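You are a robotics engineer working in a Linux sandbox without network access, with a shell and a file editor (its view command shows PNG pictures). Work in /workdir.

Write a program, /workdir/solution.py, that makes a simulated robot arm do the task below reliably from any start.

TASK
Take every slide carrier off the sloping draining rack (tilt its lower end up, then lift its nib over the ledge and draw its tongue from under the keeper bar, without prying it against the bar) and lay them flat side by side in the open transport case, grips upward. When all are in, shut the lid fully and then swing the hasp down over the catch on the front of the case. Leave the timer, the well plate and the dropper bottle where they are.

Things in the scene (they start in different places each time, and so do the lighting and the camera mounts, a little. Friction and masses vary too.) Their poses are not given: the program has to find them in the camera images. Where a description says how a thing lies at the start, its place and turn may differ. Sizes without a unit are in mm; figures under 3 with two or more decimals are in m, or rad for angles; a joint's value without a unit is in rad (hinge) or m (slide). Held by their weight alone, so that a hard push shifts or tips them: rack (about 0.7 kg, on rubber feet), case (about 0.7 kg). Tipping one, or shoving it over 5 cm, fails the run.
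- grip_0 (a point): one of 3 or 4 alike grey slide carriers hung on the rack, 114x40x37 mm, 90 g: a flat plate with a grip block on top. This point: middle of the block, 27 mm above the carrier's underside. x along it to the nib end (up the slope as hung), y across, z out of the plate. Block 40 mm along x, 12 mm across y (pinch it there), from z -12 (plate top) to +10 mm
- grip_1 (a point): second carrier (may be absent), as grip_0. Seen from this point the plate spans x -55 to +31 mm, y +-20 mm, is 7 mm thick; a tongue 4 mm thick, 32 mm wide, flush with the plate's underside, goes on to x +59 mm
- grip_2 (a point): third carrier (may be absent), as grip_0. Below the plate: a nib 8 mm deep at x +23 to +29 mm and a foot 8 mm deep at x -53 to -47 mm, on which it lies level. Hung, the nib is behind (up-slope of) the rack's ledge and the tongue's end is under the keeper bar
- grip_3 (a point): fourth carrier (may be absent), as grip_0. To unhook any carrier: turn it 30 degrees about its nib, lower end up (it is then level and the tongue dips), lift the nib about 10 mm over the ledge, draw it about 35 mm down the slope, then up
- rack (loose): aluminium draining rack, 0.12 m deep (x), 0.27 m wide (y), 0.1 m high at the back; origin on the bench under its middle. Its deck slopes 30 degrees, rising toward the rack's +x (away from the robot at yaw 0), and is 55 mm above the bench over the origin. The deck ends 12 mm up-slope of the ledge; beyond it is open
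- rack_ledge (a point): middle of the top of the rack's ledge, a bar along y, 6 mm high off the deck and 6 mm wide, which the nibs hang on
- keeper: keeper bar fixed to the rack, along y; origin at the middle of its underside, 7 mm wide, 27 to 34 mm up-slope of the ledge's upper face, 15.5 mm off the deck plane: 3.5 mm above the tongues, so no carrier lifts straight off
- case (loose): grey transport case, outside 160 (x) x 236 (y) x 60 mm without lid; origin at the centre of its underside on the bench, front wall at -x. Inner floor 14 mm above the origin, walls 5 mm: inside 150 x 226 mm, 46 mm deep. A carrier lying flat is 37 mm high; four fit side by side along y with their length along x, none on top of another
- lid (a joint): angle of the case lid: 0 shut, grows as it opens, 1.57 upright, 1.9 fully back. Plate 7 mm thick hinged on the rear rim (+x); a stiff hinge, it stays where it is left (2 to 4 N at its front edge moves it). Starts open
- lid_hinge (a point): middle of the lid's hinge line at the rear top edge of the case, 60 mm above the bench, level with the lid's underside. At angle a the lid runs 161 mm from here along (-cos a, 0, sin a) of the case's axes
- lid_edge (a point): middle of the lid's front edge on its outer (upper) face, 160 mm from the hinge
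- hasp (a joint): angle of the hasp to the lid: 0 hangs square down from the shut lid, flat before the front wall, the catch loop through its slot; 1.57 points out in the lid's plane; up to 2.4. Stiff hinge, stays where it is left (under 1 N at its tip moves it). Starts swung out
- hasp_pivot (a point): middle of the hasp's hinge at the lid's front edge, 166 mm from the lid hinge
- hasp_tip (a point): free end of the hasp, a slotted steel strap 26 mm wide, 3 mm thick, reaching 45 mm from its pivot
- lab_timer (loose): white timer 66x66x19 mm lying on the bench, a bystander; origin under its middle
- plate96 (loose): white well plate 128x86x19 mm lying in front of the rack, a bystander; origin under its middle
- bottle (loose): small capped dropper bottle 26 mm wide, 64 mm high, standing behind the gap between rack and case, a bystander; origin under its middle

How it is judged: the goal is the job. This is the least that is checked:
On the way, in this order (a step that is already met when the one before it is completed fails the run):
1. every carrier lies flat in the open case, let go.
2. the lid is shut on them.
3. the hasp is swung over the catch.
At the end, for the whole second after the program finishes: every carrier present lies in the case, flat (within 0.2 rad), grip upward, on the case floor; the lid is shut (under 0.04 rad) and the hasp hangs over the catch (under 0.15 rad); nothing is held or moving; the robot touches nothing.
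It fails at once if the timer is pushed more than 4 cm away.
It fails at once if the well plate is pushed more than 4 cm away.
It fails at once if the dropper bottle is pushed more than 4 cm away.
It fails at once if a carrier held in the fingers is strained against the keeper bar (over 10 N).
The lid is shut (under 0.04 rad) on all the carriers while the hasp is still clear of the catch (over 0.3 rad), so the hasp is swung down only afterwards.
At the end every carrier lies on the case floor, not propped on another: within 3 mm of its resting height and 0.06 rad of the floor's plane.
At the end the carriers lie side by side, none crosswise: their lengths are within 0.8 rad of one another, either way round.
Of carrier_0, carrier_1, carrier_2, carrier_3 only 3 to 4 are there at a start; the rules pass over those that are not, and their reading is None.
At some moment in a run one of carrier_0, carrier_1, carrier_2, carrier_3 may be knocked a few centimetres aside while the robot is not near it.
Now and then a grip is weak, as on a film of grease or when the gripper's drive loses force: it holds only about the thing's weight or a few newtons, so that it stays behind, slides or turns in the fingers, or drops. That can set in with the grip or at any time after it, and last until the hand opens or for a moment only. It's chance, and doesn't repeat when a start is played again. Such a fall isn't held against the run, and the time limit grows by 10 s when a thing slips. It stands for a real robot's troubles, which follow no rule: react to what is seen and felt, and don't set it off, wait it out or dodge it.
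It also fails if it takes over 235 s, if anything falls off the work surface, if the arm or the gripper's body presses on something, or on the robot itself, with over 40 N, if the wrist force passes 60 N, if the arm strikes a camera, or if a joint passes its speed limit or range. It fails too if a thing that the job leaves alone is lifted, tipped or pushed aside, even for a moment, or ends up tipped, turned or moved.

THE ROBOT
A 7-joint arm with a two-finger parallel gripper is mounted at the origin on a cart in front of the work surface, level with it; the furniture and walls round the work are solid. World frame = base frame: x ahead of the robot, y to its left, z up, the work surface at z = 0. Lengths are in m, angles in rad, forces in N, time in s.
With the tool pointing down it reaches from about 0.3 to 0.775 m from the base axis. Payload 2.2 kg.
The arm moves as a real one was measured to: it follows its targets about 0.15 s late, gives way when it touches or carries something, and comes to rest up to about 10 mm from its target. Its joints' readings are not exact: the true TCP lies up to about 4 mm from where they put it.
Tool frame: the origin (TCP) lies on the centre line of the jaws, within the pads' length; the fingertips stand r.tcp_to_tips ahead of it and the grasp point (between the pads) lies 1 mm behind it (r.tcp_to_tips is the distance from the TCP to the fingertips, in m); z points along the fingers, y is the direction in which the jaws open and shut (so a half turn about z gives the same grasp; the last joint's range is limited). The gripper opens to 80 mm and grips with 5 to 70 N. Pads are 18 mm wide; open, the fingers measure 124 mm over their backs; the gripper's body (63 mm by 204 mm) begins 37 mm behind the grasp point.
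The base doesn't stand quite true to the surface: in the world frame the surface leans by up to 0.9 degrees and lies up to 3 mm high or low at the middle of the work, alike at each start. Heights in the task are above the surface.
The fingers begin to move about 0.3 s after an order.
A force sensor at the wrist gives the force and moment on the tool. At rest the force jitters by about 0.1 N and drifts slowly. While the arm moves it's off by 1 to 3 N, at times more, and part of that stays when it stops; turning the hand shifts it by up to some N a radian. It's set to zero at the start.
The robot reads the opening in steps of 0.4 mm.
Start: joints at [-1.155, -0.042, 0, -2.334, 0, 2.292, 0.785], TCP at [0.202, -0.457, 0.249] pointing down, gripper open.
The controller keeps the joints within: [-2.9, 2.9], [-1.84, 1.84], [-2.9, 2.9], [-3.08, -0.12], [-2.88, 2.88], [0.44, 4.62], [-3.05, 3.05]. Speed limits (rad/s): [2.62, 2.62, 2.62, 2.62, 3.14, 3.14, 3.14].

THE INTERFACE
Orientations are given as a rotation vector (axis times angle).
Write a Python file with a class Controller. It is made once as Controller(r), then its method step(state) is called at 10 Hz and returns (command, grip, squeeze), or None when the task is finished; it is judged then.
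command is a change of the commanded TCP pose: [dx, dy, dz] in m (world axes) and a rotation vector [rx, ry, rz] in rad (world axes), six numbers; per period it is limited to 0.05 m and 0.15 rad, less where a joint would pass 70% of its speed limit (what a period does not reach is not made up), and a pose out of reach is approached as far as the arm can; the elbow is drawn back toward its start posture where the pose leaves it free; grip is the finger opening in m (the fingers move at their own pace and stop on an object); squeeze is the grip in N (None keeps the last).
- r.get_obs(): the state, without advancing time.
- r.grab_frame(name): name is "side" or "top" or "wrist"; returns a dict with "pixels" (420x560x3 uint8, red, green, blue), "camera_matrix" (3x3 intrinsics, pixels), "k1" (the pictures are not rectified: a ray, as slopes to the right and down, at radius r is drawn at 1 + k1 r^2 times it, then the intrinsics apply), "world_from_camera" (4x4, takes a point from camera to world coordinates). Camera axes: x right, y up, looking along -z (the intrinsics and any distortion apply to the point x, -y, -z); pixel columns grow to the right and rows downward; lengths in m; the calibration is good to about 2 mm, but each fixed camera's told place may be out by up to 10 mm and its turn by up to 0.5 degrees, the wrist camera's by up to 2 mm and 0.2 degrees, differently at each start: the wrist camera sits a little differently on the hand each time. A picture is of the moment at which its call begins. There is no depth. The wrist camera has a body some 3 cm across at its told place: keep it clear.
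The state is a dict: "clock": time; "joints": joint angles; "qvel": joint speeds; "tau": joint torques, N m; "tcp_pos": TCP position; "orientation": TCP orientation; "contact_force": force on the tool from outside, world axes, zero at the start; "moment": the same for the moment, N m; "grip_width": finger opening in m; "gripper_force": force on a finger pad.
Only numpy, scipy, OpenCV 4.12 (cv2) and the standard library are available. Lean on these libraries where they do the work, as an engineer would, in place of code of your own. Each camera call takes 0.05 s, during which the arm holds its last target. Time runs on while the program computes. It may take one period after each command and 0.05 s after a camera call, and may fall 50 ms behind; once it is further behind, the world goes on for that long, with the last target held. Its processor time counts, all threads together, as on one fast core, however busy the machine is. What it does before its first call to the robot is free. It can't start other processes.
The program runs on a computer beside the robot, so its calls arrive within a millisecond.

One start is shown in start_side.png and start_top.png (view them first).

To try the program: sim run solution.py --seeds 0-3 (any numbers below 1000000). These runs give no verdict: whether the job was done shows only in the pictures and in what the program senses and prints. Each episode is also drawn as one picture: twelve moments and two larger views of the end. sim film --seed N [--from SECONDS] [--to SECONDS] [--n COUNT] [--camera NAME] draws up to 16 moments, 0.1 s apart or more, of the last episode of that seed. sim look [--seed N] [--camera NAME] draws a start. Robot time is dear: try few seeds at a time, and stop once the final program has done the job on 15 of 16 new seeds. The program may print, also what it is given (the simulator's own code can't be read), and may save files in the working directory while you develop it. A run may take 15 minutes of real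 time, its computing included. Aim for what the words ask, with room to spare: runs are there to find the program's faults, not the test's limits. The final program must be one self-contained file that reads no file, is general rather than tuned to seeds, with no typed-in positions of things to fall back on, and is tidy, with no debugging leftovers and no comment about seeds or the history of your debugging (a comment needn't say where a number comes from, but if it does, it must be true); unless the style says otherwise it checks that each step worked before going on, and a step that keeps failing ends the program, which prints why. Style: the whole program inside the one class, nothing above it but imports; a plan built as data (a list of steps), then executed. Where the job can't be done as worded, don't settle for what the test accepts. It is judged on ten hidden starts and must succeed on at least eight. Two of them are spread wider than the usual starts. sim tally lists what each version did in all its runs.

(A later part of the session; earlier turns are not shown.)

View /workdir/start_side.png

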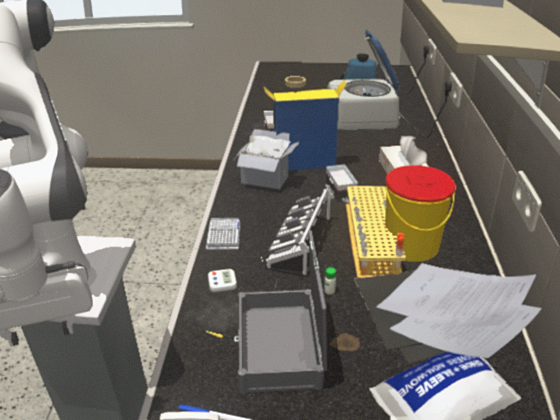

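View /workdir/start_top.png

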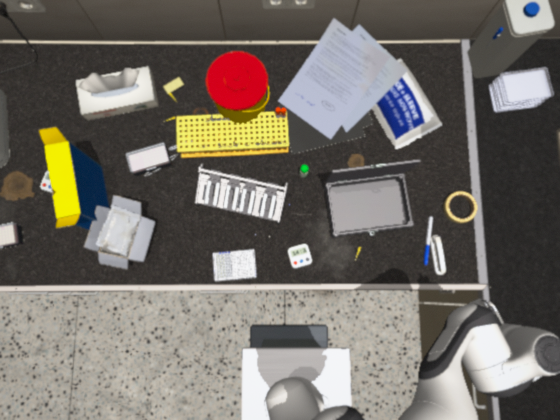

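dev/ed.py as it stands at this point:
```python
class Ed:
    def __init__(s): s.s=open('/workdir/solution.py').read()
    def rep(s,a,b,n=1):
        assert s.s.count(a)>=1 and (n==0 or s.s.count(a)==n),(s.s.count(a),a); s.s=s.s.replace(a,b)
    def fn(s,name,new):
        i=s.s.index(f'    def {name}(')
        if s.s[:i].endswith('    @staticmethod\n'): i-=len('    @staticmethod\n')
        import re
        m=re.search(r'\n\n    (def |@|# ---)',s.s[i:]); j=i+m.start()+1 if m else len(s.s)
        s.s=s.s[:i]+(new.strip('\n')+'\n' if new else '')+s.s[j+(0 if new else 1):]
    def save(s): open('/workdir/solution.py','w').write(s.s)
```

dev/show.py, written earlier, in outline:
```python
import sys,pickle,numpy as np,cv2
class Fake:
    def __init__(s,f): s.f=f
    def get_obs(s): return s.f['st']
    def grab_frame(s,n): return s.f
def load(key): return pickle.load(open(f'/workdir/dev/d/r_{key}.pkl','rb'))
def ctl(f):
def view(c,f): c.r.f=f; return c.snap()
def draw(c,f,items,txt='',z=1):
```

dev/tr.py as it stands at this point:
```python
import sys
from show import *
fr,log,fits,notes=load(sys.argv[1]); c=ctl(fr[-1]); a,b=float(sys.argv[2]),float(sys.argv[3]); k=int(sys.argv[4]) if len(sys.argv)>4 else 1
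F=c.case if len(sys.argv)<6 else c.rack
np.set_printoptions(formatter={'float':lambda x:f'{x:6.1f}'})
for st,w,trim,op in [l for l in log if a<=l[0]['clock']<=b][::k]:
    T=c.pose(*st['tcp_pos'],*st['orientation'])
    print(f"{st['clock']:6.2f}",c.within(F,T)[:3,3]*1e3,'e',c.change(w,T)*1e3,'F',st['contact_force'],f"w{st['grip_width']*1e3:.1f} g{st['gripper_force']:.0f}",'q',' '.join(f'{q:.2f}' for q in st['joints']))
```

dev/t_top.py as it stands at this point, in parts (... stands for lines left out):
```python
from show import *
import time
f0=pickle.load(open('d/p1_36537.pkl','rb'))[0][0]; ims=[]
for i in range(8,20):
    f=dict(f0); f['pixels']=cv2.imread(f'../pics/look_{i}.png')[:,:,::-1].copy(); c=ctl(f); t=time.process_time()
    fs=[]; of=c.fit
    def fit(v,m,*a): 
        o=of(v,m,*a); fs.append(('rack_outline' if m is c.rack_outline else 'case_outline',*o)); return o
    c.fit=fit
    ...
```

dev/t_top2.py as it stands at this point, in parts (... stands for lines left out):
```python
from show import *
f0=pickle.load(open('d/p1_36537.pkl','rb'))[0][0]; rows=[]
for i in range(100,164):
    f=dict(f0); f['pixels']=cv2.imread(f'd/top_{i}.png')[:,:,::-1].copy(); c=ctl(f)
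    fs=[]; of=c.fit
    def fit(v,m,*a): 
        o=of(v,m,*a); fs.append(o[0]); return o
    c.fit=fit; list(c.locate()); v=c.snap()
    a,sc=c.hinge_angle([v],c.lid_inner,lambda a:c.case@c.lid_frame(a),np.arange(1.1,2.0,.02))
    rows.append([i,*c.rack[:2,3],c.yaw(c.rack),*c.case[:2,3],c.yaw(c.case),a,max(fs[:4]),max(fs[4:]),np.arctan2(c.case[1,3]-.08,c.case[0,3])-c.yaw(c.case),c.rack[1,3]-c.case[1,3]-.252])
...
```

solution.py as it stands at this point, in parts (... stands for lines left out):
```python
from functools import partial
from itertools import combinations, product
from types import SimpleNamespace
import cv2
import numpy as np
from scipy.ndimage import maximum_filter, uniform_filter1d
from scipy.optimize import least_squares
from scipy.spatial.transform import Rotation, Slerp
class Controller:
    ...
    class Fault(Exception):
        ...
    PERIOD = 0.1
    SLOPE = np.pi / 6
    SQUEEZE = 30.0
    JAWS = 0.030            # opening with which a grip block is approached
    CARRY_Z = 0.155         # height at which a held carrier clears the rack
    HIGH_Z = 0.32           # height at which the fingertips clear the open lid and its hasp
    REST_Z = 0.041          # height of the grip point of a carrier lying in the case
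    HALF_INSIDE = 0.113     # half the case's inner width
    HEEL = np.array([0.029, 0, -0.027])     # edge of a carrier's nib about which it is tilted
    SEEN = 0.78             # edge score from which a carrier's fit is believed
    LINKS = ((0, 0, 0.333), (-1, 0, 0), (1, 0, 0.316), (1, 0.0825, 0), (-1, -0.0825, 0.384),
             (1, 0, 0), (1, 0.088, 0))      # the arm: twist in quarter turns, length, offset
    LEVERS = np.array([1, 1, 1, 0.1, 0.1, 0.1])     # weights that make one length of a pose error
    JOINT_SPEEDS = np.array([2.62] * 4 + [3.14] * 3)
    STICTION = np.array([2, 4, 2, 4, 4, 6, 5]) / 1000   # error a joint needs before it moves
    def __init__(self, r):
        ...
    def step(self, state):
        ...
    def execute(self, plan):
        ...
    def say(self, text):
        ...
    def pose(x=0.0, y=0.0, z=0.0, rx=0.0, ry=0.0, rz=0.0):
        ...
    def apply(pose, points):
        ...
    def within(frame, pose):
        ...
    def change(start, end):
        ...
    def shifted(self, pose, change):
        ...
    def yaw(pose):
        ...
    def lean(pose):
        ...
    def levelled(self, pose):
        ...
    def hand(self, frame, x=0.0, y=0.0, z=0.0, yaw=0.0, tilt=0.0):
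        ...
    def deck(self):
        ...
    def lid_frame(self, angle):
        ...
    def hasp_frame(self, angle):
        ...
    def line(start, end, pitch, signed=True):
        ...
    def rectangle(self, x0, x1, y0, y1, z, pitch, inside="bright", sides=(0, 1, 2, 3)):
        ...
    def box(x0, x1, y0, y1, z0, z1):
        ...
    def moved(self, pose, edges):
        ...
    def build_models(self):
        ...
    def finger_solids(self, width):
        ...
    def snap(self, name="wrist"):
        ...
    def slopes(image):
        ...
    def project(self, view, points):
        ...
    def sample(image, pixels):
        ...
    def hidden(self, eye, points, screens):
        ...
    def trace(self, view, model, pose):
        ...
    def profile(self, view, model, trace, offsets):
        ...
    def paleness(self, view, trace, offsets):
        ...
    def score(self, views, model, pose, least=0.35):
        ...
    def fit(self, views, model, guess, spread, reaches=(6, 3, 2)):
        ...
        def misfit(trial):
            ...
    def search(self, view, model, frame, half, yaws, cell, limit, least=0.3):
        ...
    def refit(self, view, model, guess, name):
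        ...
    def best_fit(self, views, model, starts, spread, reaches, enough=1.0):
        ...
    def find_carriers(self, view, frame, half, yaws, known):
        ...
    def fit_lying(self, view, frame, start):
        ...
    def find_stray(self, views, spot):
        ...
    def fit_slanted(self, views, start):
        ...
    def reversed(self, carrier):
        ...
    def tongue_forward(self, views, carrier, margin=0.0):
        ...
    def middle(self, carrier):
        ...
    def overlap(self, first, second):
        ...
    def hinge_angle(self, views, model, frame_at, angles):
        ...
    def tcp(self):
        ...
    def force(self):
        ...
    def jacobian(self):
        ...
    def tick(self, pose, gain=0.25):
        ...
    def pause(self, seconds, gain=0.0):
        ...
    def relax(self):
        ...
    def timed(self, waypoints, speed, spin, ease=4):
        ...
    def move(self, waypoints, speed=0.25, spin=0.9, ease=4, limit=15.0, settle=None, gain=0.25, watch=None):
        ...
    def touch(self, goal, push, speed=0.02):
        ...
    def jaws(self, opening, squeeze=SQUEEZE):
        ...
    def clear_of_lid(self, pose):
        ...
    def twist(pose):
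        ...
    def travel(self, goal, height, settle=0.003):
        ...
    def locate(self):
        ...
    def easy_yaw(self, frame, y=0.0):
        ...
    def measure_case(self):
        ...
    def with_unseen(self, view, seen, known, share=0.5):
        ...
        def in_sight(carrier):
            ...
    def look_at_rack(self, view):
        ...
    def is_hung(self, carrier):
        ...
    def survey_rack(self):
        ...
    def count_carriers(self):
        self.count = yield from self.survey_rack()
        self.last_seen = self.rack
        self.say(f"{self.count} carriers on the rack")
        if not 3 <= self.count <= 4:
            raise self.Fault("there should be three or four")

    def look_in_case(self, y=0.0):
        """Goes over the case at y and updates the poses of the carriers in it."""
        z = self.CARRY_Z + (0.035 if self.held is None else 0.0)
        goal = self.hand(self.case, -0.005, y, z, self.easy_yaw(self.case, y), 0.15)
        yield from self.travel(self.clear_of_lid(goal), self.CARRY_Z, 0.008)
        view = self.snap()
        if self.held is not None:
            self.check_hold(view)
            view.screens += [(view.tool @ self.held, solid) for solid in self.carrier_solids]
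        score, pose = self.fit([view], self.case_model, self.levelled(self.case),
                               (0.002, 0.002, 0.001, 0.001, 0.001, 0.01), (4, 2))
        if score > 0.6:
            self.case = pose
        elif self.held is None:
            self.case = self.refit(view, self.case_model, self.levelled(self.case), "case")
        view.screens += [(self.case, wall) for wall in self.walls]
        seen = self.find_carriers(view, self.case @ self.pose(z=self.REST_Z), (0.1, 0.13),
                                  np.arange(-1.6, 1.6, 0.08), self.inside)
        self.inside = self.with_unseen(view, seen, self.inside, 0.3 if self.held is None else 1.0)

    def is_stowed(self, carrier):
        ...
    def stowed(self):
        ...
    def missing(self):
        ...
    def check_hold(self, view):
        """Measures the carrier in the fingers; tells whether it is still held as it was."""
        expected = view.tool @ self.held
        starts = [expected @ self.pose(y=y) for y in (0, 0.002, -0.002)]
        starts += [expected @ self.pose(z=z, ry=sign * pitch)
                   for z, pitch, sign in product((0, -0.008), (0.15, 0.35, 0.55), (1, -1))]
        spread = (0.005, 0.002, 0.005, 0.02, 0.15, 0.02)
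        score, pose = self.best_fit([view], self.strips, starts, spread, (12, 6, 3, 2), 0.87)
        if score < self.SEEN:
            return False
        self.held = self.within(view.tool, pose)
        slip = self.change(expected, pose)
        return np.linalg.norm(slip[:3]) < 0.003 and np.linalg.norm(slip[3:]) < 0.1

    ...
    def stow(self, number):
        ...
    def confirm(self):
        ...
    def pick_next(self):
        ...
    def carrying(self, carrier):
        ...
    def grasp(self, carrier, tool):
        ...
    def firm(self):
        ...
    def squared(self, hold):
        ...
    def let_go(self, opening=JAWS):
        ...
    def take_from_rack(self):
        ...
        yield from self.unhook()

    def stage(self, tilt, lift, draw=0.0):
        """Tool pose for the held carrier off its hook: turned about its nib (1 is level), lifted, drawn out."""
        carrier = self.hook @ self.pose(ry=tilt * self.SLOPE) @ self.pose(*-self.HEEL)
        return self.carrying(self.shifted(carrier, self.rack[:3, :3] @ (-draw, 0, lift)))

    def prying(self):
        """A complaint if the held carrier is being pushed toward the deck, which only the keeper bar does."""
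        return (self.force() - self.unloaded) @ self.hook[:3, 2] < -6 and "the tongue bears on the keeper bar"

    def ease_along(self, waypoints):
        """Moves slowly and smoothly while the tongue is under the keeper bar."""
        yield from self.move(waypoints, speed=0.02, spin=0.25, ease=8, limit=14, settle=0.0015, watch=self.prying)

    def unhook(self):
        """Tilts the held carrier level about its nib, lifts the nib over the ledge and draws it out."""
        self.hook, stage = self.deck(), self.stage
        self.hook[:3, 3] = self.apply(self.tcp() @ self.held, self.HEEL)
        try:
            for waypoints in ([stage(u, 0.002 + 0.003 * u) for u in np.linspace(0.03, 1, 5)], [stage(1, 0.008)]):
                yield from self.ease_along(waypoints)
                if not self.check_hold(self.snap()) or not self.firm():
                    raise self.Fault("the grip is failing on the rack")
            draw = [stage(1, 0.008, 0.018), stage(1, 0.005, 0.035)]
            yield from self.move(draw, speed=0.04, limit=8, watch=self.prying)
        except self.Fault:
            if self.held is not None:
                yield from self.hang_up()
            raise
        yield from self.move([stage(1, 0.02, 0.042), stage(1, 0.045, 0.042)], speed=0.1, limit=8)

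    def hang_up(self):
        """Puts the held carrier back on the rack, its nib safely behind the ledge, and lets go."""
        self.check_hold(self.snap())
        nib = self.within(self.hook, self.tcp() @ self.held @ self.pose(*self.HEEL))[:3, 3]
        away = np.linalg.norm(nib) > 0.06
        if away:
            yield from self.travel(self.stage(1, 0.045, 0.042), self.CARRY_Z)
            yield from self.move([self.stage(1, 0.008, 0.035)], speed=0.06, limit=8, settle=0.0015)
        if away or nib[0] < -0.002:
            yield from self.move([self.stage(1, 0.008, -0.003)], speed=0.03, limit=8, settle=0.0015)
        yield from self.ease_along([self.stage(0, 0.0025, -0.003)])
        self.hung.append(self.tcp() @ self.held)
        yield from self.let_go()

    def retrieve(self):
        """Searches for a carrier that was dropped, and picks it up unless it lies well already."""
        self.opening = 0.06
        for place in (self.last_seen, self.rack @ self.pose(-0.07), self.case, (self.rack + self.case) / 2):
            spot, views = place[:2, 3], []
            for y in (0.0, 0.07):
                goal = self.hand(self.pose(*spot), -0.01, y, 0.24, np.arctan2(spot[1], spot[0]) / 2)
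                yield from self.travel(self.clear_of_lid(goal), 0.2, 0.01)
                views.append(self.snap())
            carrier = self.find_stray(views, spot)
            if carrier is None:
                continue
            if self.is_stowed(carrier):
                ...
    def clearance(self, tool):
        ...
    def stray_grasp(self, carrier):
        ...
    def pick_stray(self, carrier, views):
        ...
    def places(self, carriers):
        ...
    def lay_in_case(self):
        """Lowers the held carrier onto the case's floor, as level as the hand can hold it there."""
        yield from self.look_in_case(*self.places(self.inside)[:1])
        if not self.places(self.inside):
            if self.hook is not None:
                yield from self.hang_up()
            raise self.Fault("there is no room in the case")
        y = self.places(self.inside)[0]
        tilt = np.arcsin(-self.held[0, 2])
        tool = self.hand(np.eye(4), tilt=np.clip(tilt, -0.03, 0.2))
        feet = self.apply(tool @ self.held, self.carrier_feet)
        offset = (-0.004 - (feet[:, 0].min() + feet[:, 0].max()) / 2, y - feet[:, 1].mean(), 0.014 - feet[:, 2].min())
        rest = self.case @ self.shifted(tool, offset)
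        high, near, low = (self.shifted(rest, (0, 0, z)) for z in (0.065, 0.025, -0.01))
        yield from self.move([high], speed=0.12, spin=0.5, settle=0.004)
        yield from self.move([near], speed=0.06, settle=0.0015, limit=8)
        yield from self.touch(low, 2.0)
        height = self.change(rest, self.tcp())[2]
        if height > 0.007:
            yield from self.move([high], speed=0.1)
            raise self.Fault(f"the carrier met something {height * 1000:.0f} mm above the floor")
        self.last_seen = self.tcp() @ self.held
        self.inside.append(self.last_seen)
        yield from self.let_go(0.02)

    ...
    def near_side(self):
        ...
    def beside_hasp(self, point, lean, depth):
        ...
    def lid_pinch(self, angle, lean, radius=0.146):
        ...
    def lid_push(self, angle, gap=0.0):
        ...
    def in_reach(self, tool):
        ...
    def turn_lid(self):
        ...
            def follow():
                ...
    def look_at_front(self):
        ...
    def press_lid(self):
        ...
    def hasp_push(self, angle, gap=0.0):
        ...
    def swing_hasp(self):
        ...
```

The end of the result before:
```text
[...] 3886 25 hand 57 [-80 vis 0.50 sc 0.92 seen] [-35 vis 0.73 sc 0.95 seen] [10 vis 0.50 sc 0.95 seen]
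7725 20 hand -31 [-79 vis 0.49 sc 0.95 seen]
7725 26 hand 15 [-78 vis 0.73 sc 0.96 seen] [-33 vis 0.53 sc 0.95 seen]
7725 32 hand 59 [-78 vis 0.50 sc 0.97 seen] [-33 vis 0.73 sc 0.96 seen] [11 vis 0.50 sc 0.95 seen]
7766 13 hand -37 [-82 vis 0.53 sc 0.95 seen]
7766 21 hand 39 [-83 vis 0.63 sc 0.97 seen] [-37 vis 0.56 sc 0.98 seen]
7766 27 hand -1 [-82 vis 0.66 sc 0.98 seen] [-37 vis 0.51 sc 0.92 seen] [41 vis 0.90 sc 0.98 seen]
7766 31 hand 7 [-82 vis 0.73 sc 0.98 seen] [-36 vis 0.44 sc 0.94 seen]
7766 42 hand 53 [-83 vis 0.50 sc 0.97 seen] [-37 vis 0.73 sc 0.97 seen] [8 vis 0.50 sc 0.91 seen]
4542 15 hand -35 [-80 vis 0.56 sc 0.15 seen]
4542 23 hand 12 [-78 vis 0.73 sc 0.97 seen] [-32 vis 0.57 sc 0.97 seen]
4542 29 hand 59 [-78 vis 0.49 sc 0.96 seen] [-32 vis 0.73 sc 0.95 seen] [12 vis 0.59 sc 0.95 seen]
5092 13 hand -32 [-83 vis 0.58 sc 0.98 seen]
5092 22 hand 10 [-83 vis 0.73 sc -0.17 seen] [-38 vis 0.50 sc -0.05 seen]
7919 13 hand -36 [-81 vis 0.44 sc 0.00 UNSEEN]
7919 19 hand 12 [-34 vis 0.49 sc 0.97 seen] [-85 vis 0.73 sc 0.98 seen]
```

```bash
cd /workdir/dev; python3 - <<'E'
from ed import Ed
e=Ed()
e.rep('''    def look_in_case(self, y=0.0):
        """Goes over the case at y and updates the poses of the carriers in it."""
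        z = self.CARRY_Z + (0.035 if self.held is None else 0.0)
''','''    def look_in_case(self, y=0.0, z=0.19):
        """Goes over the case at y and updates the poses of the carriers in it; tells whether it saw them all."""
''')
e.rep('''        self.inside = self.with_unseen(view, seen, self.inside, 0.3 if self.held is None else 1.0)
''','''        self.inside = self.with_unseen(view, seen, self.inside, 0.3 if self.held is None else 1.0)
        return len(seen) == len(self.inside)
''')
e.rep('''        yield from self.look_in_case(*self.places(self.inside)[:1])
''','''        aim = (self.places(self.inside) or [0.0])[0]
        if not (yield from self.look_in_case(aim, self.CARRY_Z)):
            # A knocked carrier may lie just where the held one hides the floor.
            yield from self.look_in_case(aim + 0.09 * self.near_side())
''')
e.save()
E
cat > t_clear.py <<'E'
from show import *
f0=pickle.load(open('d/p1_36537.pkl','rb'))[0][0]; rows=[]
for i in range(100,164):
    f=dict(f0); f['pixels']=cv2.imread(f'd/top_{i}.png')[:,:,::-1].copy(); c=ctl(f); list(c.locate())
    r=[i,c.near_side()]
    for y in (.057,.081):
        P=c.apply(c.within(c.deck(),c.hand(c.case,-.006,y,.041)),c.hand_skin)
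        r.append(min(np.maximum(lo-P,P-hi).max(1).min() for lo,hi in c.deck_solids))
    rows.append(r+list(c.within(c.case,c.rack)[:2,3])+[c.yaw(c.rack)-c.yaw(c.case)])
rows=np.array(rows); print(rows[np.argsort(rows[:,2])[:8]], set(rows[:,1]))
E
python3 t_clear.py
```

```text
[[146.      1.      0.005  -0.006  -0.042   0.313  -0.213]
 [102.      1.      0.006  -0.006  -0.015   0.314  -0.229]
 [120.      1.      0.008  -0.004  -0.03    0.308  -0.022]
 [159.      1.      0.01    0.01    0.067   0.288  -0.378]
 [131.      1.      0.011   0.011   0.044   0.298  -0.211]
 [130.      1.      0.02   -0.002  -0.043   0.326  -0.11 ]
 [153.      1.      0.027   0.027   0.049   0.315  -0.022]
 [151.      1.      0.028   0.004   0.019   0.329  -0.114]] {np.float64(1.0)}
```

```bash
cd /workdir; sim run dev/wrap.py --seeds 107,302,303,304 2>&1
```

```text
seed 107: ran (160.32 s, 7.52 s of it while the program computed)
  peaks (forces smoothed over 0.04 s; joint_speed as a share of its limit): {'wrist_N': 11.82, 'joint_speed': 0.69}
  printed:
    [  0.1 s] find the rack and the case: done
    [  6.3 s]   lid_inner 1.71 score 0.86
    [  6.3 s] measure the case: done
    [  9.0 s] 4 carriers on the rack
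    [  9.0 s] count the carriers: done
    [ 34.5 s] stow carrier 1: done
    [ 60.6 s] stow carrier 2: done
    [ 79.4 s]   carrier moved 37 mm at [ 0.553 -0.251  0.041] yaw 0.19
    [ 88.4 s] stow carrier 3: done
    [ 96.0 s]   weak force 3.2 w 12.1
    [ 98.0 s] stow carrier 4: try 1 failed: the grip is not firm
    [125.0 s] stow carrier 4: done
    [126.0 s] confirm that all are in the case: done
    [137.1 s] turn the lid down: done
    [145.6 s]   lid -0.009 case moved [ 0.643  0.327 -1.345  0.416  0.548 41.897]
    [145.6 s] press the lid shut: done
    [158.7 s]   lid -0.006 case moved [-0.484  0.132 -1.461  0.056  0.013 -0.284]
    [158.7 s]   hasp_model 0.00 score 0.82
    [158.7 s] swing the hasp down: done
    key 8126
seed 302: ran (136.11 s, 8.81 s of it while the program computed)
  peaks (forces smoothed over 0.04 s; joint_speed as a share of its limit): {'wrist_N': 15.53, 'joint_speed': 0.7}
  printed:
    [  0.1 s] find the rack and the case: done
    [  6.6 s]   lid_inner 1.66 score 0.87
    [  6.6 s] measure the case: done
    [  9.0 s] 4 carriers on the rack
    [  9.0 s] count the carriers: done
    [ 34.1 s] stow carrier 1: done
    [ 42.3 s]   weak force 14.4 w 12.1
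    [ 44.4 s] stow carrier 2: try 1 failed: the grip is not firm
    [ 68.0 s] stow carrier 2: done
    [ 77.4 s]   weak force 6.2 w 12.1
    [ 79.4 s] stow carrier 3: try 1 failed: the grip is not firm
    [ 86.5 s]   weak force 5.1 w 12.1
    [ 93.0 s] stow carrier 3: try 2 failed: met 15 N
    [ 93.8 s] stow carrier 3: try 3 failed: met 16 N
    [105.5 s]   carrier moved 11 mm at [ 0.422 -0.176  0.038] yaw 0.08
    [105.5 s] stow carrier 3: done
    [109.6 s]   lost sight: 1 -> 0
    [114.8 s] stow carrier 4: try 1 failed: the rack is not where it was seen
    [119.6 s] stow carrier 4: try 2 failed: the rack is not where it was seen
    [124.5 s] stow carrier 4: try 3 failed: the rack is not where it was seen
    [129.5 s] stow carrier 4: try 4 failed: the rack is not where it was seen
    [134.6 s] stow carrier 4: try 5 failed: the rack is not where it was seen
    [134.6 s] stopping: could not stow carrier 4
    key 4685
seed 303: ran (145.12 s, 6.62 s of it while the program computed)
  peaks (forces smoothed over 0.04 s; joint_speed as a share of its limit): {'wrist_N': 10.54, 'joint_speed': 0.7}
  printed:
    [  0.1 s] find the rack and the case: done
    [  6.6 s]   lid_inner 1.49 score 0.70
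    [  6.6 s] measure the case: done
    [  9.1 s] 4 carriers on the rack
    [  9.1 s] count the carriers: done
    [ 35.0 s] stow carrier 1: done
    [ 52.7 s]   carrier moved 8 mm at [ 0.572 -0.314  0.046] yaw 0.04
    [ 59.9 s]   carrier moved 9 mm at [ 0.572 -0.314  0.04 ] yaw 0.12
    [ 59.9 s] stow carrier 2: done
    [ 62.9 s]   carrier moved 8 mm at [0.547 0.277 0.08 ] yaw 0.01
    [ 85.1 s] stow carrier 3: done
    [109.8 s] stow carrier 4: done
    [110.7 s] confirm that all are in the case: done
    [121.9 s] turn the lid down: done
    [130.4 s]   lid -0.014 case moved [-0.075  1.458 -0.636  0.077  0.415 49.553]
    [130.4 s] press the lid shut: done
    [143.6 s]   lid -0.011 case moved [ 0.723  0.056 -1.646 -0.107 -0.019  5.338]
    [143.6 s]   hasp_model 0.00 score 0.85
    [143.6 s] swing the hasp down: done
    key 4139
seed 304: ran (155.01 s, 6.31 s of it while the program computed)
  peaks (forces smoothed over 0.04 s; joint_speed as a share of its limit): {'wrist_N': 15.31, 'joint_speed': 0.7}
  printed:
    [  0.1 s] find the rack and the case: done
    [  6.1 s]   lid_inner 1.55 score 0.86
    [  6.1 s] measure the case: done
    [  8.6 s] 4 carriers on the rack
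    [  8.6 s] count the carriers: done
    [ 33.2 s] stow carrier 1: done
    [ 58.3 s] stow carrier 2: done
    [ 66.6 s]   weak force 6.8 w 12.1
    [ 68.6 s] stow carrier 3: try 1 failed: the grip is not firm
    [ 93.2 s] stow carrier 3: done
    [119.3 s] stow carrier 4: done
    [120.2 s] confirm that all are in the case: done
    [130.7 s] turn the lid down: done
    [139.3 s]   lid -0.009 case moved [ 1.411  3.472 -1.413  0.4    0.525 41.66 ]
    [139.3 s] press the lid shut: done
    [153.4 s]   lid -0.008 case moved [-0.621 -0.222 -1.199  0.012 -0.002  0.235]
    [153.4 s]   hasp_model 0.00 score 0.84
    [153.4 s] swing the hasp down: done
    key 5741
seed 107 drawn, picture: /workdir/pics/film_35_107.png
seed 302 drawn, picture: /workdir/pics/film_35_302.png
seed 303 drawn, picture: /workdir/pics/film_35_303.png
seed 304 drawn, picture: /workdir/pics/film_35_304.png
4 run
```

```bash
cd /workdir/dev; python3 tr.py 4685 84 98 2 r; python3 show.py 4685 | sed -n '1p;22,60p'; cd ..; sim film --seed 302 --from 86 --to 97 --n 12 --camera top; sim tally | tail -3
```

View /workdir/pics/film_35_302.png

```text
 84.03 [ -26.1   25.2   99.6] e [  -6.9   -3.9   10.4   -7.5   -7.0   -6.5] F [  -1.6   -1.0    0.2] w29.9 g0 q 0.17 0.37 0.21 -2.30 -1.85 2.98 -0.40
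 84.22 [ -23.6   25.8   94.0] e [  -7.0   -3.2    9.0   -8.6   -6.2   -5.7] F [  -1.1   -0.2   -0.5] w29.9 g0 q 0.17 0.39 0.21 -2.28 -1.87 2.98 -0.39
 84.42 [ -19.9   27.0   87.8] e [  -4.5   -1.5    4.6   -7.2   -3.9   -3.6] F [  -0.6    0.2   -0.7] w29.9 g0 q 0.16 0.41 0.21 -2.26 -1.88 2.98 -0.38
 84.62 [ -17.0   27.3   84.5] e [  -1.8   -0.7    1.3   -4.5   -2.0   -2.2] F [  -0.9   -0.7   -0.4] w29.9 g0 q 0.16 0.43 0.22 -2.25 -1.89 2.98 -0.37
 84.83 [ -15.7   27.3   83.9] e [  -0.5   -0.3    0.7   -2.2   -1.7   -1.4] F [  -0.9   -0.5   -0.4] w29.9 g0 q 0.15 0.44 0.22 -2.24 -1.89 2.98 -0.37
 85.03 [ -15.4   27.9   83.8] e [  -0.4    0.3    0.6   -0.0   -1.2   -1.0] F [  -0.6   -0.2   -0.5] w29.9 g0 q 0.14 0.44 0.23 -2.24 -1.89 2.97 -0.37
 85.22 [ -15.2   27.6   83.5] e [  -0.1    0.0    0.3    0.1   -1.0   -2.7] F [  -1.0   -0.6   -0.5] w29.9 g0 q 0.14 0.44 0.23 -2.24 -1.89 2.97 -0.37
 85.42 [ -15.2   27.8   83.6] e [  -0.1    0.2    0.4    1.0   -1.1   -3.2] F [  -0.8   -0.6   -0.4] w23.8 g0 q 0.14 0.44 0.24 -2.24 -1.89 2.97 -0.37
 85.62 [ -15.1   28.1   83.8] e [  -0.1    0.5    0.6    1.7   -1.4   -3.5] F [  -1.4   -0.6    0.4] w11.7 g30 q 0.13 0.44 0.24 -2.24 -1.89 2.97 -0.37
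 85.88 [ -15.0   28.0   83.8] e [  -0.0    0.5    0.6    2.7   -1.1   -3.9] F [  -1.4   -0.8    0.6] w11.7 g30 q 0.13 0.44 0.25 -2.24 -1.90 2.97 -0.37
 86.08 [ -15.0   28.1   83.8] e [   0.0    0.5    0.6    3.1   -1.1   -4.4] F [  -2.2   -0.9    1.0] w11.7 g30 q 0.13 0.44 0.25 -2.24 -1.90 2.97 -0.37
 86.28 [ -14.9   28.1   83.9] e [  -0.0    0.5   -0.0    4.0   -4.7   -4.6] F [  -1.5   -0.8    0.2] w11.7 g30 q 0.12 0.44 0.25 -2.24 -1.90 2.97 -0.37
 86.47 [ -14.9   28.2   83.9] e [  -0.2    0.4   -1.3    5.7  -19.4   -2.9] F [  -1.7   -0.8   -0.4] w11.7 g17 q 0.12 0.44 0.25 -2.24 -1.89 2.97 -0.38
 86.67 [ -12.5   29.3   85.3] e [   1.6    1.8   -1.8    4.0  -37.6   -1.9] F [  -1.1   -0.9   -0.7] w12.1 g5 q 0.12 0.44 0.25 -2.24 -1.83 2.97 -0.44
 86.88 [  -9.3   29.8   86.3] e [   4.1    2.7   -3.3   -3.0  -46.4   -6.2] F [  -1.7   -0.7    0.2] w12.1 g5 q 0.12 0.44 0.25 -2.25 -1.68 2.97 -0.59
 87.08 [  -7.5   29.0   85.8] e [   5.2    2.2   -6.0   -5.8  -40.3   -8.0] F [  -0.6   -0.3   -1.5] w12.1 g5 q 0.12 0.44 0.24 -2.27 -1.46 2.97 -0.81
 87.28 [  -6.7   29.7   88.3] e [   5.0    2.8   -5.7    2.6  -34.3   -1.4] F [  -0.4    0.3   -1.5] w11.7 g30 q 0.11 0.43 0.26 -2.29 -1.21 2.97 -1.05
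 87.47 [  -6.9   27.8   92.2] e [   4.2    0.7   -3.9   13.4  -34.8    2.5] F [   0.0   -0.1   -0.7] w11.7 g30 q 0.07 0.42 0.31 -2.31 -1.01 2.96 -1.25
 87.67 [  -8.4   26.9   95.1] e [   1.9   -0.6   -3.0    8.5  -32.6    3.4] F [   1.2    0.2   -3.4] w11.7 g30 q 0.04 0.41 0.36 -2.32 -0.84 2.90 -1.41
 87.88 [ -10.4   26.7   96.9] e [  -1.1   -1.5   -3.2    4.2  -29.0    3.8] F [   1.3    0.1   -4.6] w11.7 g30 q 0.02 0.40 0.40 -2.32 -0.69 2.85 -1.54
 88.08 [ -10.1   26.7   98.9] e [  -2.0   -1.6   -3.2    0.8  -27.9    4.0] F [  -0.3   -0.7   -1.5] w11.7 g30 q 0.01 0.40 0.42 -2.30 -0.58 2.78 -1.64
 88.28 [  -9.6   26.2  101.4] e [  -2.6   -2.3   -2.6   -2.2  -27.3    4.4] F [  -0.5    0.3   -3.5] w11.7 g30 q 0.01 0.40 0.44 -2.28 -0.48 2.71 -1.72
 88.47 [  -9.5   24.8  104.0] e [  -3.3   -3.9   -1.5   -4.9  -18.1    5.2] F [  -0.0    0.2   -5.0] w11.7 g30 q 0.01 0.40 0.44 -2.25 -0.40 2.65 -1.79
 88.67 [ -10.1   25.0  106.7] e [  -4.7   -3.9    0.2   -7.4   -3.7    4.3] F [  -0.5   -0.9   -6.3] w11.7 g30 q 0.02 0.40 0.44 -2.23 -0.34 2.59 -1.84
 88.88 [  -9.5   26.0  108.4] e [  -4.7   -2.9    1.4   -7.9    6.1    3.9] F [  -0.0   -0.8   -6.3] w11.7 g30 q 0.04 0.40 0.42 -2.21 -0.30 2.55 -1.87
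 89.08 [  -6.7   28.1  108.6] e [  -2.5   -0.3    1.4   -5.6    9.1    1.7] F [  -1.1   -1.1   -6.5] w11.7 g30 q 0.08 0.40 0.40 -2.19 -0.27 2.55 -1.89
 89.28 [  -4.6   28.4  107.5] e [  -0.5    0.4    0.3   -7.0    9.4    0.4] F [  -0.5    0.0   -5.6] w11.7 g30 q 0.11 0.41 0.37 -2.19 -0.25 2.55 -1.90
 89.91 [  -2.7   28.4  107.4] e [   1.5    0.8    0.6   -9.3   18.1    0.9] F [  -0.9   -0.4   -2.9] w11.7 g30 q 0.13 0.41 0.34 -2.18 -0.24 2.55 -1.91
 90.11 [  -0.5   28.7  107.3] e [   3.9    1.6    1.3  -11.1   30.5   -1.0] F [   0.3   -0.2   -1.4] w11.7 g30 q 0.16 0.41 0.32 -2.18 -0.23 2.56 -1.92
 90.31 [   0.4   30.7  105.4] e [   4.9    3.8    0.9   -8.7   37.9    3.8] F [  -0.3    0.5   -0.1] w11.7 g30 q 0.19 0.40 0.29 -2.20 -0.23 2.60 -1.92
 90.51 [  -2.3   30.3  102.6] e [   3.1    3.0   -0.1   -2.7   46.0    8.5] F [  -0.4   -0.9   -1.0] w11.7 g30 q 0.22 0.39 0.25 -2.24 -0.23 2.67 -1.92
 90.71 [  -5.0   29.1  100.9] e [   1.4    1.5    0.2    5.8   47.0    8.7] F [   0.3   -0.8   -0.7] w11.7 g30 q 0.26 0.38 0.20 -2.28 -0.23 2.76 -1.91
 90.91 [  -6.9   28.2   99.4] e [   0.4    0.4    0.6    4.3   39.0    4.4] F [  -0.2   -1.1   -1.3] w11.7 g30 q 0.32 0.37 0.14 -2.32 -0.27 2.85 -1.86
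 91.11 [  -8.3   27.4   97.0] e [  -0.1   -0.5    0.3   -0.3   31.3   -0.1] F [  -0.6    0.0   -2.3] w11.7 g30 q 0.39 0.36 0.06 -2.35 -0.34 2.93 -1.79
 91.31 [ -11.2   25.9   94.9] e [  -1.9   -2.5    0.2   -6.8   30.1   -4.2] F [   1.1    0.1   -3.6] w11.7 g30 q 0.49 0.36 -0.05 -2.38 -0.41 3.01 -1.71
 91.51 [ -14.1   25.2   94.2] e [  -3.9   -3.5    1.5   -8.6   30.1   -6.9] F [   2.0    0.6   -3.6] w11.7 g30 q 0.61 0.37 -0.17 -2.41 -0.46 3.09 -1.63
 91.71 [ -14.4   25.3   93.6] e [  -3.5   -3.4    2.9   -6.2   29.6   -9.3] F [  -0.6   -0.6   -0.5] w11.7 g30 q 0.75 0.39 -0.32 -2.43 -0.49 3.18 -1.58
 91.91 [ -14.1   25.4   93.6] e [  -2.5   -3.1    4.7   -5.3   25.4   -3.6] F [   0.4   -2.0    1.1] w11.7 g30 q 0.89 0.42 -0.46 -2.45 -0.48 3.26 -1.56
 92.11 [ -11.7   25.9   92.5] e [   0.2   -2.1    5.0    6.1   15.1  -14.1] F [   1.0   -3.3    2.0] w11.7 g30 q 0.99 0.46 -0.55 -2.46 -0.43 3.34 -1.55
 92.31 [ -11.1   26.4   92.0] e [   1.1   -1.3    5.4   16.2    4.4  -22.0] F [  -1.7   -4.6    6.3] w11.7 g30 q 1.05 0.49 -0.60 -2.48 -0.36 3.40 -1.58
 92.51 [ -11.0   26.5   92.0] e [   1.3   -1.2    5.7   15.4   -7.0  -15.2] F [  -3.5   -6.6    8.4] w11.7 g30 q 1.08 0.50 -0.61 -2.49 -0.30 3.43 -1.63
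 92.71 [ -11.0   26.4   91.8] e [   1.2   -1.3    5.5    7.4  -14.6   -6.3] F [  -4.5   -6.0   10.7] w11.7 g30 q 1.09 0.50 -0.61 -2.49 -0.26 3.44 -1.67
 92.91 [ -10.9   26.4   92.0] e [   0.1   -0.0    0.2   -0.4   -4.8   -0.1] F [  -2.9   -3.4    5.3] w11.7 g30 q 1.09 0.50 -0.60 -2.49 -0.23 3.44 -1.70
 93.11 [ -10.9   26.5   91.9] e [   0.1    0.1   -5.8   -1.6   -7.6   -2.2] F [  -6.1   -5.3    8.5] w11.7 g30 q 1.09 0.50 -0.59 -2.50 -0.19 3.44 -1.73
 93.31 [ -10.5   26.6   93.2] e [   0.7    2.0  -32.8   -8.2  -14.2    7.9] F [  -1.8   -1.9   -6.6] w11.7 g30 q 1.09 0.50 -0.59 -2.50 -0.16 3.44 -1.76
 93.51 [  -3.4   26.6  115.0] e [  10.2   24.4  -37.5   -3.5  -55.9   23.6] F [  -3.0    0.3   -8.3] w11.7 g30 q 1.12 0.45 -0.62 -2.50 -0.12 3.42 -1.82
 93.71 [  -8.5   16.0  132.6] e [  -2.9  -11.4   17.6   -2.1   11.7   -3.2] F [   0.8   -3.3   -0.1] w11.7 g30 q 1.14 0.38 -0.65 -2.54 -0.10 3.38 -1.88
 93.91 [ -10.2   32.4  115.0] e [  -7.8    4.4   -6.0    0.2    5.7    8.0] F [  -1.2    1.1   -1.8] w11.7 g30 q 1.13 0.44 -0.60 -2.52 -0.06 3.42 -1.88
 94.11 [  -2.0   31.7  114.8] e [   1.6   14.4  -27.1   -1.3  -24.7    9.4] F [   0.0   -0.8   -1.6] w11.7 g30 q 1.13 0.46 -0.60 -2.50 -0.02 3.43 -1.90
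 94.31 [   4.9   15.4  134.4] e [  16.1   32.9  -22.4    1.2  -77.8   19.7] F [  -0.0    1.2   -0.2] w11.7 g30 q 1.13 0.42 -0.63 -2.51 -0.01 3.42 -1.96
 94.51 [  -7.5  -25.1  145.5] e [  18.5   38.4  -11.3   -7.6  -87.7    6.1] F [   0.9   -1.0    0.6] w11.7 g30 q 1.10 0.33 -0.67 -2.57 -0.01 3.38 -2.03
 94.71 [ -28.7  -73.4  142.0] e [  13.9   34.6  -14.9  -16.2  -74.9   -0.4] F [  -0.9   -1.1   -0.4] w11.7 g30 q 0.96 0.25 -0.63 -2.64 -0.06 3.34 -2.09
 94.91 [ -45.8 -112.9  139.4] e [  11.5   40.2  -17.7   -7.5  -66.2    4.3] F [  -0.5   -1.1   -1.2] w11.7 g30 q 0.69 0.18 -0.48 -2.69 -0.15 3.30 -2.12
 95.11 [ -55.7 -136.6  142.1] e [  15.6   62.2  -15.1   10.2  -80.8   19.2] F [  -0.7   -0.9   -2.2] w11.7 g30 q 0.34 0.13 -0.19 -2.71 -0.17 3.26 -2.19
 95.31 [ -63.7 -156.4  144.5] e [  26.0   86.9  -12.7   20.6 -104.1   32.0] F [  -1.0    1.0   -0.1] w11.7 g30 q -0.03 0.10 0.14 -2.72 -0.07 3.23 -2.32
 95.51 [ -74.7 -180.2  146.0] e [  29.9  107.4  -11.2   23.6 -128.4   37.0] F [  -1.3   -0.5   -0.6] w11.7 g30 q -0.32 0.07 0.43 -2.74 0.17 3.20 -2.57
 95.71 [ -86.5 -202.1  145.9] e [  22.4  131.2  -11.4   21.7 -150.3   46.9] F [  -2.0   -0.1   -1.6] w11.7 g30 q -0.42 0.05 0.52 -2.75 0.35 3.15 -2.76
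 95.91 [-102.6 -246.2  147.0] e [  15.0  126.8  -10.5   12.5 -151.8   44.0] F [  -1.9    1.8   -1.7] w11.7 g30 q -0.49 0.03 0.49 -2.74 0.41 3.07 -2.89
 96.11 [-124.1 -330.7  155.1] e [  11.7   57.6   -2.6    5.6 -106.6   13.2] F [  -1.0   -3.5   -2.1] w11.7 g30 q -0.60 0.02 0.36 -2.67 0.33 2.92 -2.99
 96.31 [-135.3 -358.1  156.7] e [   6.2   28.6   -1.0    9.1  -63.2   11.4] F [  -0.2   -0.3   -0.8] w11.7 g30 q -0.64 0.02 0.33 -2.64 0.27 2.84 -3.00
 96.51 [-138.8 -358.5  153.4] e [   2.9   27.6   -4.3   10.3  -34.2   29.7] F [  -1.0    0.8   -0.4] w11.7 g30 q -0.64 0.03 0.32 -2.63 0.23 2.81 -2.99
 96.71 [-144.1 -374.2  156.0] e [   0.8   11.1   -1.8    4.4  -12.5   20.8] F [  -0.3   -0.3    0.3] w11.7 g30 q -0.65 0.03 0.29 -2.61 0.19 2.78 -2.98
 97.66 [-147.0 -384.8  156.9] e [   0.0    0.2    2.0    3.8   -3.9    4.8] F [  -0.5   -0.6   -1.1] w11.7 g30 q -0.66 0.04 0.28 -2.59 0.15 2.75 -2.96
 97.86 [-147.6 -383.8  153.1] e [  -0.5    1.4   12.7    3.9  -33.5    4.5] F [   0.1   -0.5    0.3] w11.7 g30 q -0.66 0.05 0.28 -2.58 0.12 2.74 -2.93
[(0, 0.1), (1, 6.6), (2, 9.0), (3, 11.9), (4, 16.0), (5, 19.3), (6, 20.8), (7, 25.2), (8, 34.1), (9, 38.0), (10, 42.3), (11, 45.9), (12, 50.7), (13, 54.1), (14, 55.2), (15, 59.6), (16, 68.0), (17, 72.0), (18, 77.4), (19, 80.8), (20, 85.7), (21, 89.3), (22, 89.5), (23, 96.8), (24, 105.5), (25, 109.6), (26, 111.8), (27, 114.8), (28, 117.1), (29, 119.6), (30, 122.0), (31, 124.5), (32, 126.9), (33, 129.5), (34, 131.9), (35, 134.6)]
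65.3 touch True [ -7.041 -34.617  39.918]
68.0 seen [ -6.9 -80.3  40. ] [ -7.2 -34.3  39. ]
72.0 seen [ 0.7 26.1 30. ] [ 0.9 92.4 29.5]
75.0 touch False [ 75.631 435.801  79.78 ]
77.4 hold True [-0.011  0.675  0.027] 0.012 0.97
80.8 seen [ 1.  27.6 30. ] [ 1.1 92.5 29.8]
84.7 touch False [ 74.023 436.26   82.071]
85.7 hold True [0.121 0.665 2.31 ] -0.002 0.96
89.3 hold False [0.121 0.665 2.31 ] -0.002 0.69
89.5 hold False [0.121 0.665 2.31 ] -0.002 0.68
96.8 hold False [0.121 0.665 2.31 ] -0.002 0.62
96.8 seen [ -6.4 -80.3  39.1] [ -7.1 -33.9  40.1]
103.0 touch True [-7.064 11.582 38.797]
105.5 seen [ -6.6 -80.5  39.4] [ -7.  -34.4  38.6] [-18.2  11.9  38.1]
109.6 seen 
111.8 seen 
117.1 seen [ -6.7 -80.4  39.4] [ -6.9 -34.3  38.3] [-18.2  11.7  38.9]
122.0 seen [ -6.6 -80.7  38.6] [ -6.9 -34.4  38.6] [-18.2  12.   38.5]
126.9 seen [ -6.6 -80.5  38.9] [ -6.9 -34.4  38.5] [-18.4  11.7  38.6]
131.9 seen [ -6.6 -80.6  38.8] [ -6.9 -34.3  38.2] [-18.4  11.7  38.7]
picture: /workdir/pics/part_4_302.png
version 9, dev/wrap.py: 16 runs, on seeds 107,111,113,130,134-135,139,151,159,300-304; peak wrist force 20 N, highest fall 4 mm, largest shift of a thing to be left alone 0 mm
version 10, dev/room.py: 1 runs, on seeds 2; peak wrist force 12 N, highest fall 0 mm, largest shift of a thing to be left alone 0 mm
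The program as it stands hasn't run.
```

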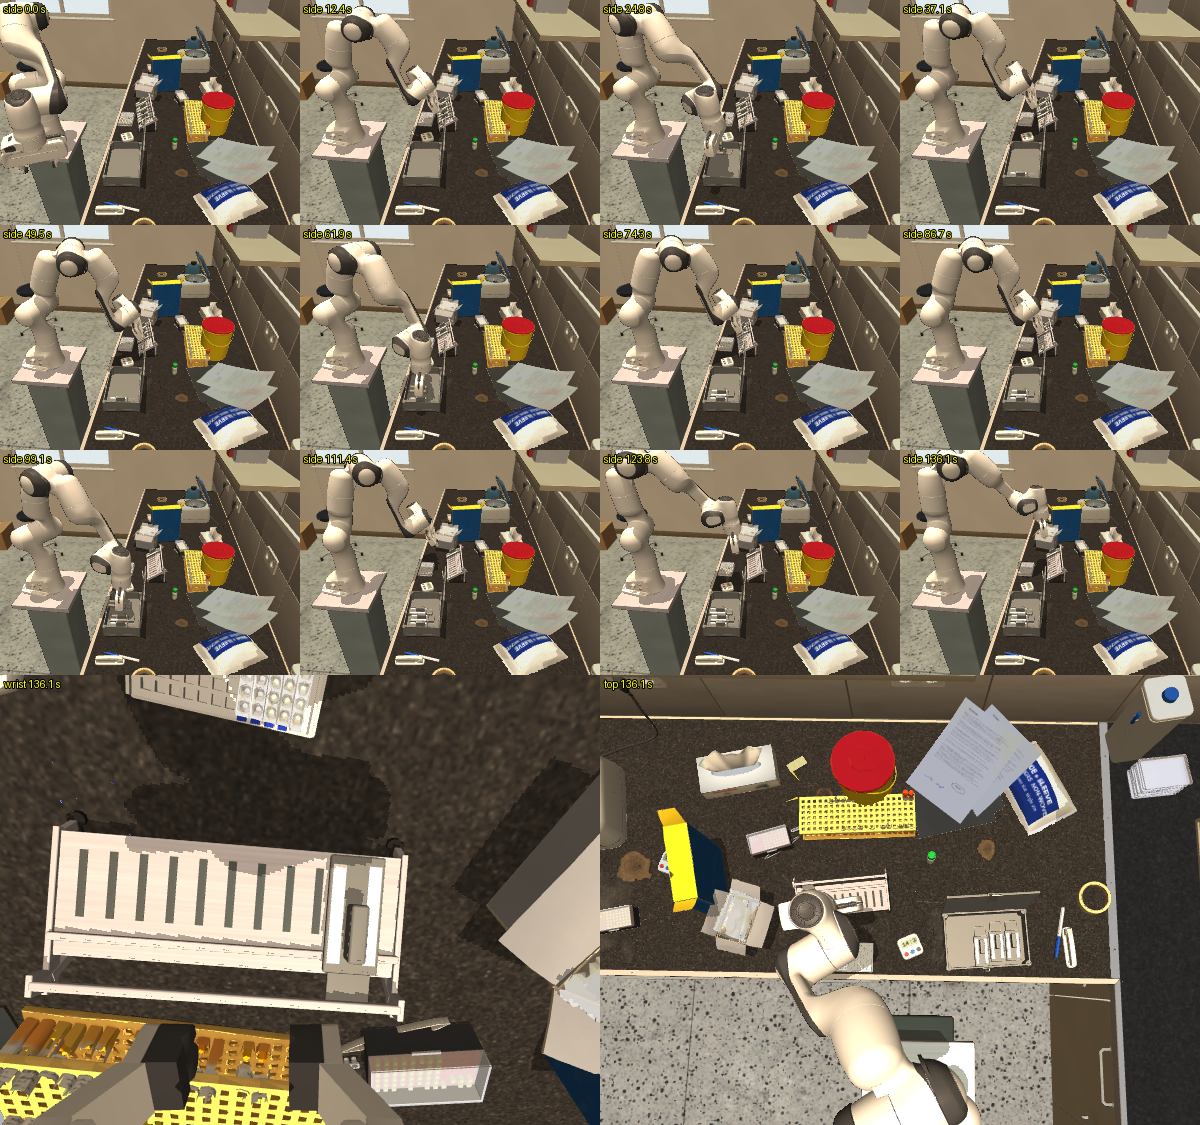

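```bash
cd /workdir/dev; python3 - <<'E'
from show import *
fr,log,fits,notes=load('4685'); c=ctl(fr[0])
ims=[]
for i in (20,21,23):
    F=sorted([x[1:] for x in fits if x[0][-1]==i and x[1]=='strips'][:15],key=lambda x:-x[1])[:1]
    ims.append(draw(c,fr[i],F,str(i)))
    c=ctl(fr[i]); v=view(c,fr[i]); H=fr[21]['know']['held']; best=[]
    for x in (0,.006,-.006,.012,-.012):
      for z in (0,-.008,.006):
        for p in (0,.15,-.15,.3,-.3):
            s,P=c.fit([v],c.strips,v.tool@H@c.pose(x,0,z,ry=p),(0.005,0.002,0.005,0.02,0.15,0.02),(12,6,3,2)); best.append((s,x,z,p,c.within(v.tool,P)))
    best.sort(key=lambda b:-b[0]); print(i,sum(b[0]>.85 for b in best),[(round(b[0],2),*b[1:4]) for b in best[:8]],best[0][4][:3,3]*1e3,best[0][4][0,2])
sheet(ims,3)
E
```

View /workdir/m.png

```text
20 22 [(np.float64(0.96), 0, -0.008, 0.3), (np.float64(0.96), 0, 0, 0), (np.float64(0.96), 0, 0.006, 0), (np.float64(0.96), 0.006, -0.008, 0), (np.float64(0.96), -0.006, 0.006, 0.3), (np.float64(0.96), 0, 0, 0.15), (np.float64(0.96), -0.006, 0.006, 0.15), (np.float64(0.96), 0, -0.008, -0.3)] [0.089 0.734 3.054] -0.036259939521023465
21 26 [(np.float64(0.97), -0.012, 0, 0.3), (np.float64(0.97), -0.006, -0.008, 0.15), (np.float64(0.97), -0.006, -0.008, 0.3), (np.float64(0.97), -0.012, 0.006, 0.3), (np.float64(0.96), -0.006, 0, 0.15), (np.float64(0.96), -0.006, -0.008, 0), (np.float64(0.96), -0.006, -0.008, -0.15), (np.float64(0.96), -0.012, 0, 0.15)] [7.872 0.642 2.136] 0.07854419722385242
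23 19 [(np.float64(0.96), -0.006, -0.008, 0.3), (np.float64(0.96), -0.006, -0.008, 0.15), (np.float64(0.96), -0.012, 0, 0.3), (np.float64(0.96), -0.006, -0.008, 0), (np.float64(0.96), -0.006, 0, 0.15), (np.float64(0.96), -0.012, 0, 0.15), (np.float64(0.96), -0.012, 0.006, 0.3), (np.float64(0.96), -0.006, -0.008, -0.15)] [ 8.765  0.843 -0.693] -0.09774292356326025
```

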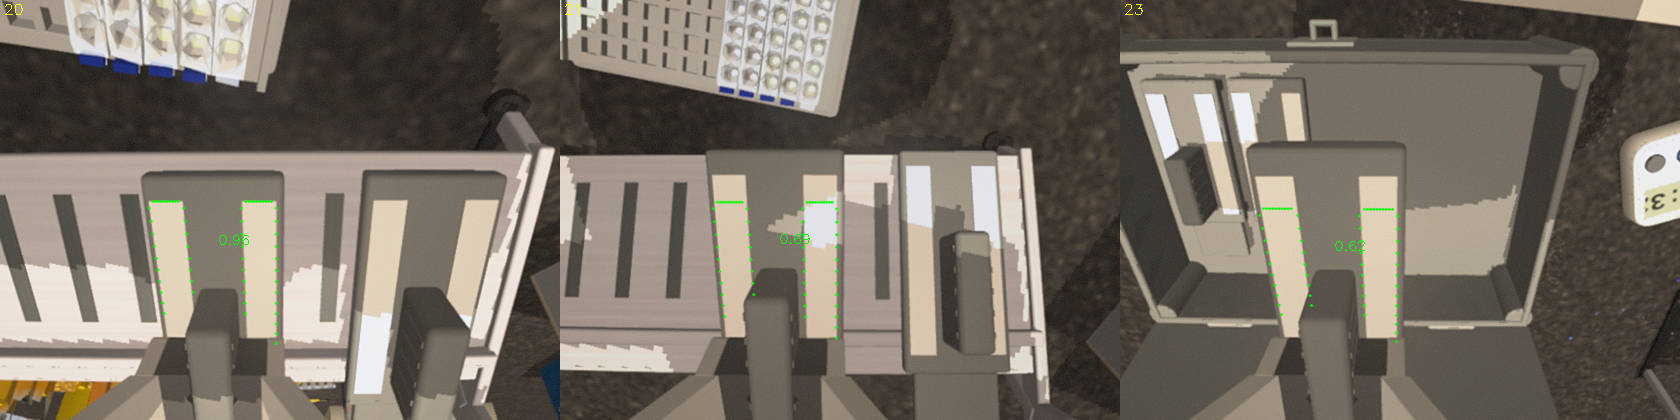

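```bash
cd /workdir/dev; python3 - <<'E'
from ed import Ed
e=Ed()
e.rep('''        starts += [expected @ self.pose(z=z, ry=sign * pitch)
                   for z, pitch, sign in product((0, -0.008), (0.15, 0.35, 0.55), (1, -1))]
''','''        slips = product((0, -0.007, 0.007, -0.014), (0, -0.008), (0, 0.2, -0.2, 0.45, -0.45))
        starts += [expected @ self.pose(x, 0, z, ry=pitch)
                   for x, z, pitch in sorted(slips, key=lambda slip: np.dot(np.abs(slip), (1, 1, 0.03)))[1:]]
''')
e.fn('prying','''
    def prying(self):
        """A complaint if the held carrier is being pushed toward the deck, which only the keeper bar does."""
        return (self.force() - self.unloaded) @ self.hook[:3, 2] < -4.5 and "the tongue bears on the keeper bar"

    def prying_or_weak(self):
        return self.prying() or not self.firm() and "the grip has gone weak"
''')
e.fn('ease_along','''
    def ease_along(self, waypoints, watch):
        """Moves slowly and smoothly while the tongue is under the keeper bar."""
        yield from self.move(waypoints, speed=0.02, spin=0.25, ease=8, limit=14, settle=0.0015, watch=watch)
''')
e.fn('unhook','''
    def unhook(self):
        """Tilts the held carrier level about its nib, lifts the nib over the ledge and draws it out."""
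        self.hook, stage, watch = self.deck(), self.stage, self.prying_or_weak
        self.hook[:3, 3] = self.apply(self.tcp() @ self.held, self.HEEL)
        motions = (
            self.ease_along([stage(u, 0.002 + 0.003 * u) for u in np.linspace(0.03, 1, 5)], watch),
            self.ease_along([stage(1, 0.008)], watch),
            self.move([stage(1, 0.008, 0.018), stage(1, 0.005, 0.035)], speed=0.04, limit=8, watch=watch))
        try:
            for motion in motions:
                yield from motion
                if not self.check_hold(self.snap()):
                    raise self.Fault("the carrier has shifted in the fingers")
            yield from self.move([stage(1, 0.02, 0.042), stage(1, 0.045, 0.042)], speed=0.1, limit=8, watch=watch)
        except self.Fault:
            if self.held is not None:
                yield from self.hang_up()
            raise
''')
e.fn('hang_up','''
    def hang_up(self):
        """Puts the held carrier back on the rack, its nib safely behind the ledge, and lets go.

        It lets go even if the way is blocked: carrying off a carrier that is still hooked would drag the rack.
        """
        self.check_hold(self.snap())
        nib = self.apply(self.tcp() @ self.held, self.HEEL) - self.hook[:3, 3]
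        away = np.linalg.norm(nib) > 0.07
        if away:
            yield from self.travel(self.stage(1, 0.045, 0.042), self.CARRY_Z)
        try:
            if away or nib @ self.rack[:3, 0] < -0.025:
                yield from self.move([self.stage(1, 0.008, 0.035)], speed=0.06, limit=8, settle=0.0015)
            if away or nib @ self.hook[:3, 0] < -0.002:
                yield from self.move([self.stage(1, 0.008, -0.003)], speed=0.03, limit=8, settle=0.0015)
            yield from self.ease_along([self.stage(0, 0.0025, -0.003)], self.prying)
            self.hung.append(self.tcp() @ self.held)
        except self.Fault as fault:
            self.say(f"letting go short of the hook: {fault}")
        yield from self.let_go()
''')
e.save()
E
cat > t_pry.py <<'E'
from show import *
import time
A=[]
for key in '8126 4171 929 8076 9054 5572 3886 7725 7766 4542 5092 7919 4139 5741 4685'.split():
    fr,log,fits,notes=load(key); c=ctl(fr[-1]); L=[l[0] for l in log]; d=c.deck()[:3,2]; W=[]
    for k in range(6,len(L)):
        if log[k][3]==0 and log[k-1][3]==0.03 and L[k]['tcp_pos'][2]<.11:
            F=[]
            for j in range(k+6,len(L)):
                if log[j][1][2,3]>.145 or log[j][3]>0: break
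                F.append((np.array(L[j]['contact_force'])-L[k-1]['contact_force'])@d)
            if len(F)>20: W.append(f'{min(F):.1f}@{np.argmin(F)}/{len(F)}')
    print(key,*W)
fr,log,fits,notes=load('4685')
for i in (20,21,22,23):
    c=ctl(fr[i]); v=view(c,fr[i]); t=time.process_time(); o=c.check_hold(v); print(i,o,c.held[:3,3]*1e3,c.held[0,2],time.process_time()-t)
E
python3 t_pry.py
```

```text
8126 -1.5@26/69 -1.4@24/70 -1.7@24/69 -1.9@66/69
4171 -2.6@69/70 -2.5@66/70 -2.3@22/69
929 -1.8@28/70 -2.9@68/92 -2.4@18/76 -1.2@23/78
8076 -1.6@28/70 -1.3@60/65 -1.8@29/69
9054 -1.7@55/72 -1.9@67/69 -1.3@19/69 -2.0@18/78
5572 -1.2@16/71 -1.7@54/70 -1.3@26/78
3886 -2.1@66/77 -2.2@62/77 -2.3@66/68 -2.7@71/74
7725 -3.2@66/68 -1.6@21/89 -1.8@73/77 -2.1@73/78 -2.2@65/70
7766 -1.5@51/67 -1.8@53/68 -1.3@64/78 -2.7@68/70 -1.4@23/30 -1.8@24/77
4542 -1.1@28/71 -1.9@74/78 -1.5@26/77 -2.1@19/78
5092 -2.5@59/73 -2.7@66/69 -0.9@14/29 -2.3@65/69
7919 -1.3@66/68 -1.9@67/71 -2.9@74/77
4139 -1.2@57/70 -1.4@20/71 -1.2@65/70 -0.9@6/69
5741 -1.7@60/65 -1.4@19/67 -2.2@76/78 -1.8@75/78
4685 -2.4@63/68 -1.7@63/65 -5.3@31/73
20 True [0.121 0.665 2.31 ] -0.0022756974023374374 0.0149119419999999
21 False [8.013 0.641 1.843] 0.10000447913158796 0.08825762000000004
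22 False [7.96  0.669 1.978] 0.1092865187714943 0.09543405799999993
23 False [ 8.815  0.853 -1.171] -0.08281357144637093 0.09923875800000004
```

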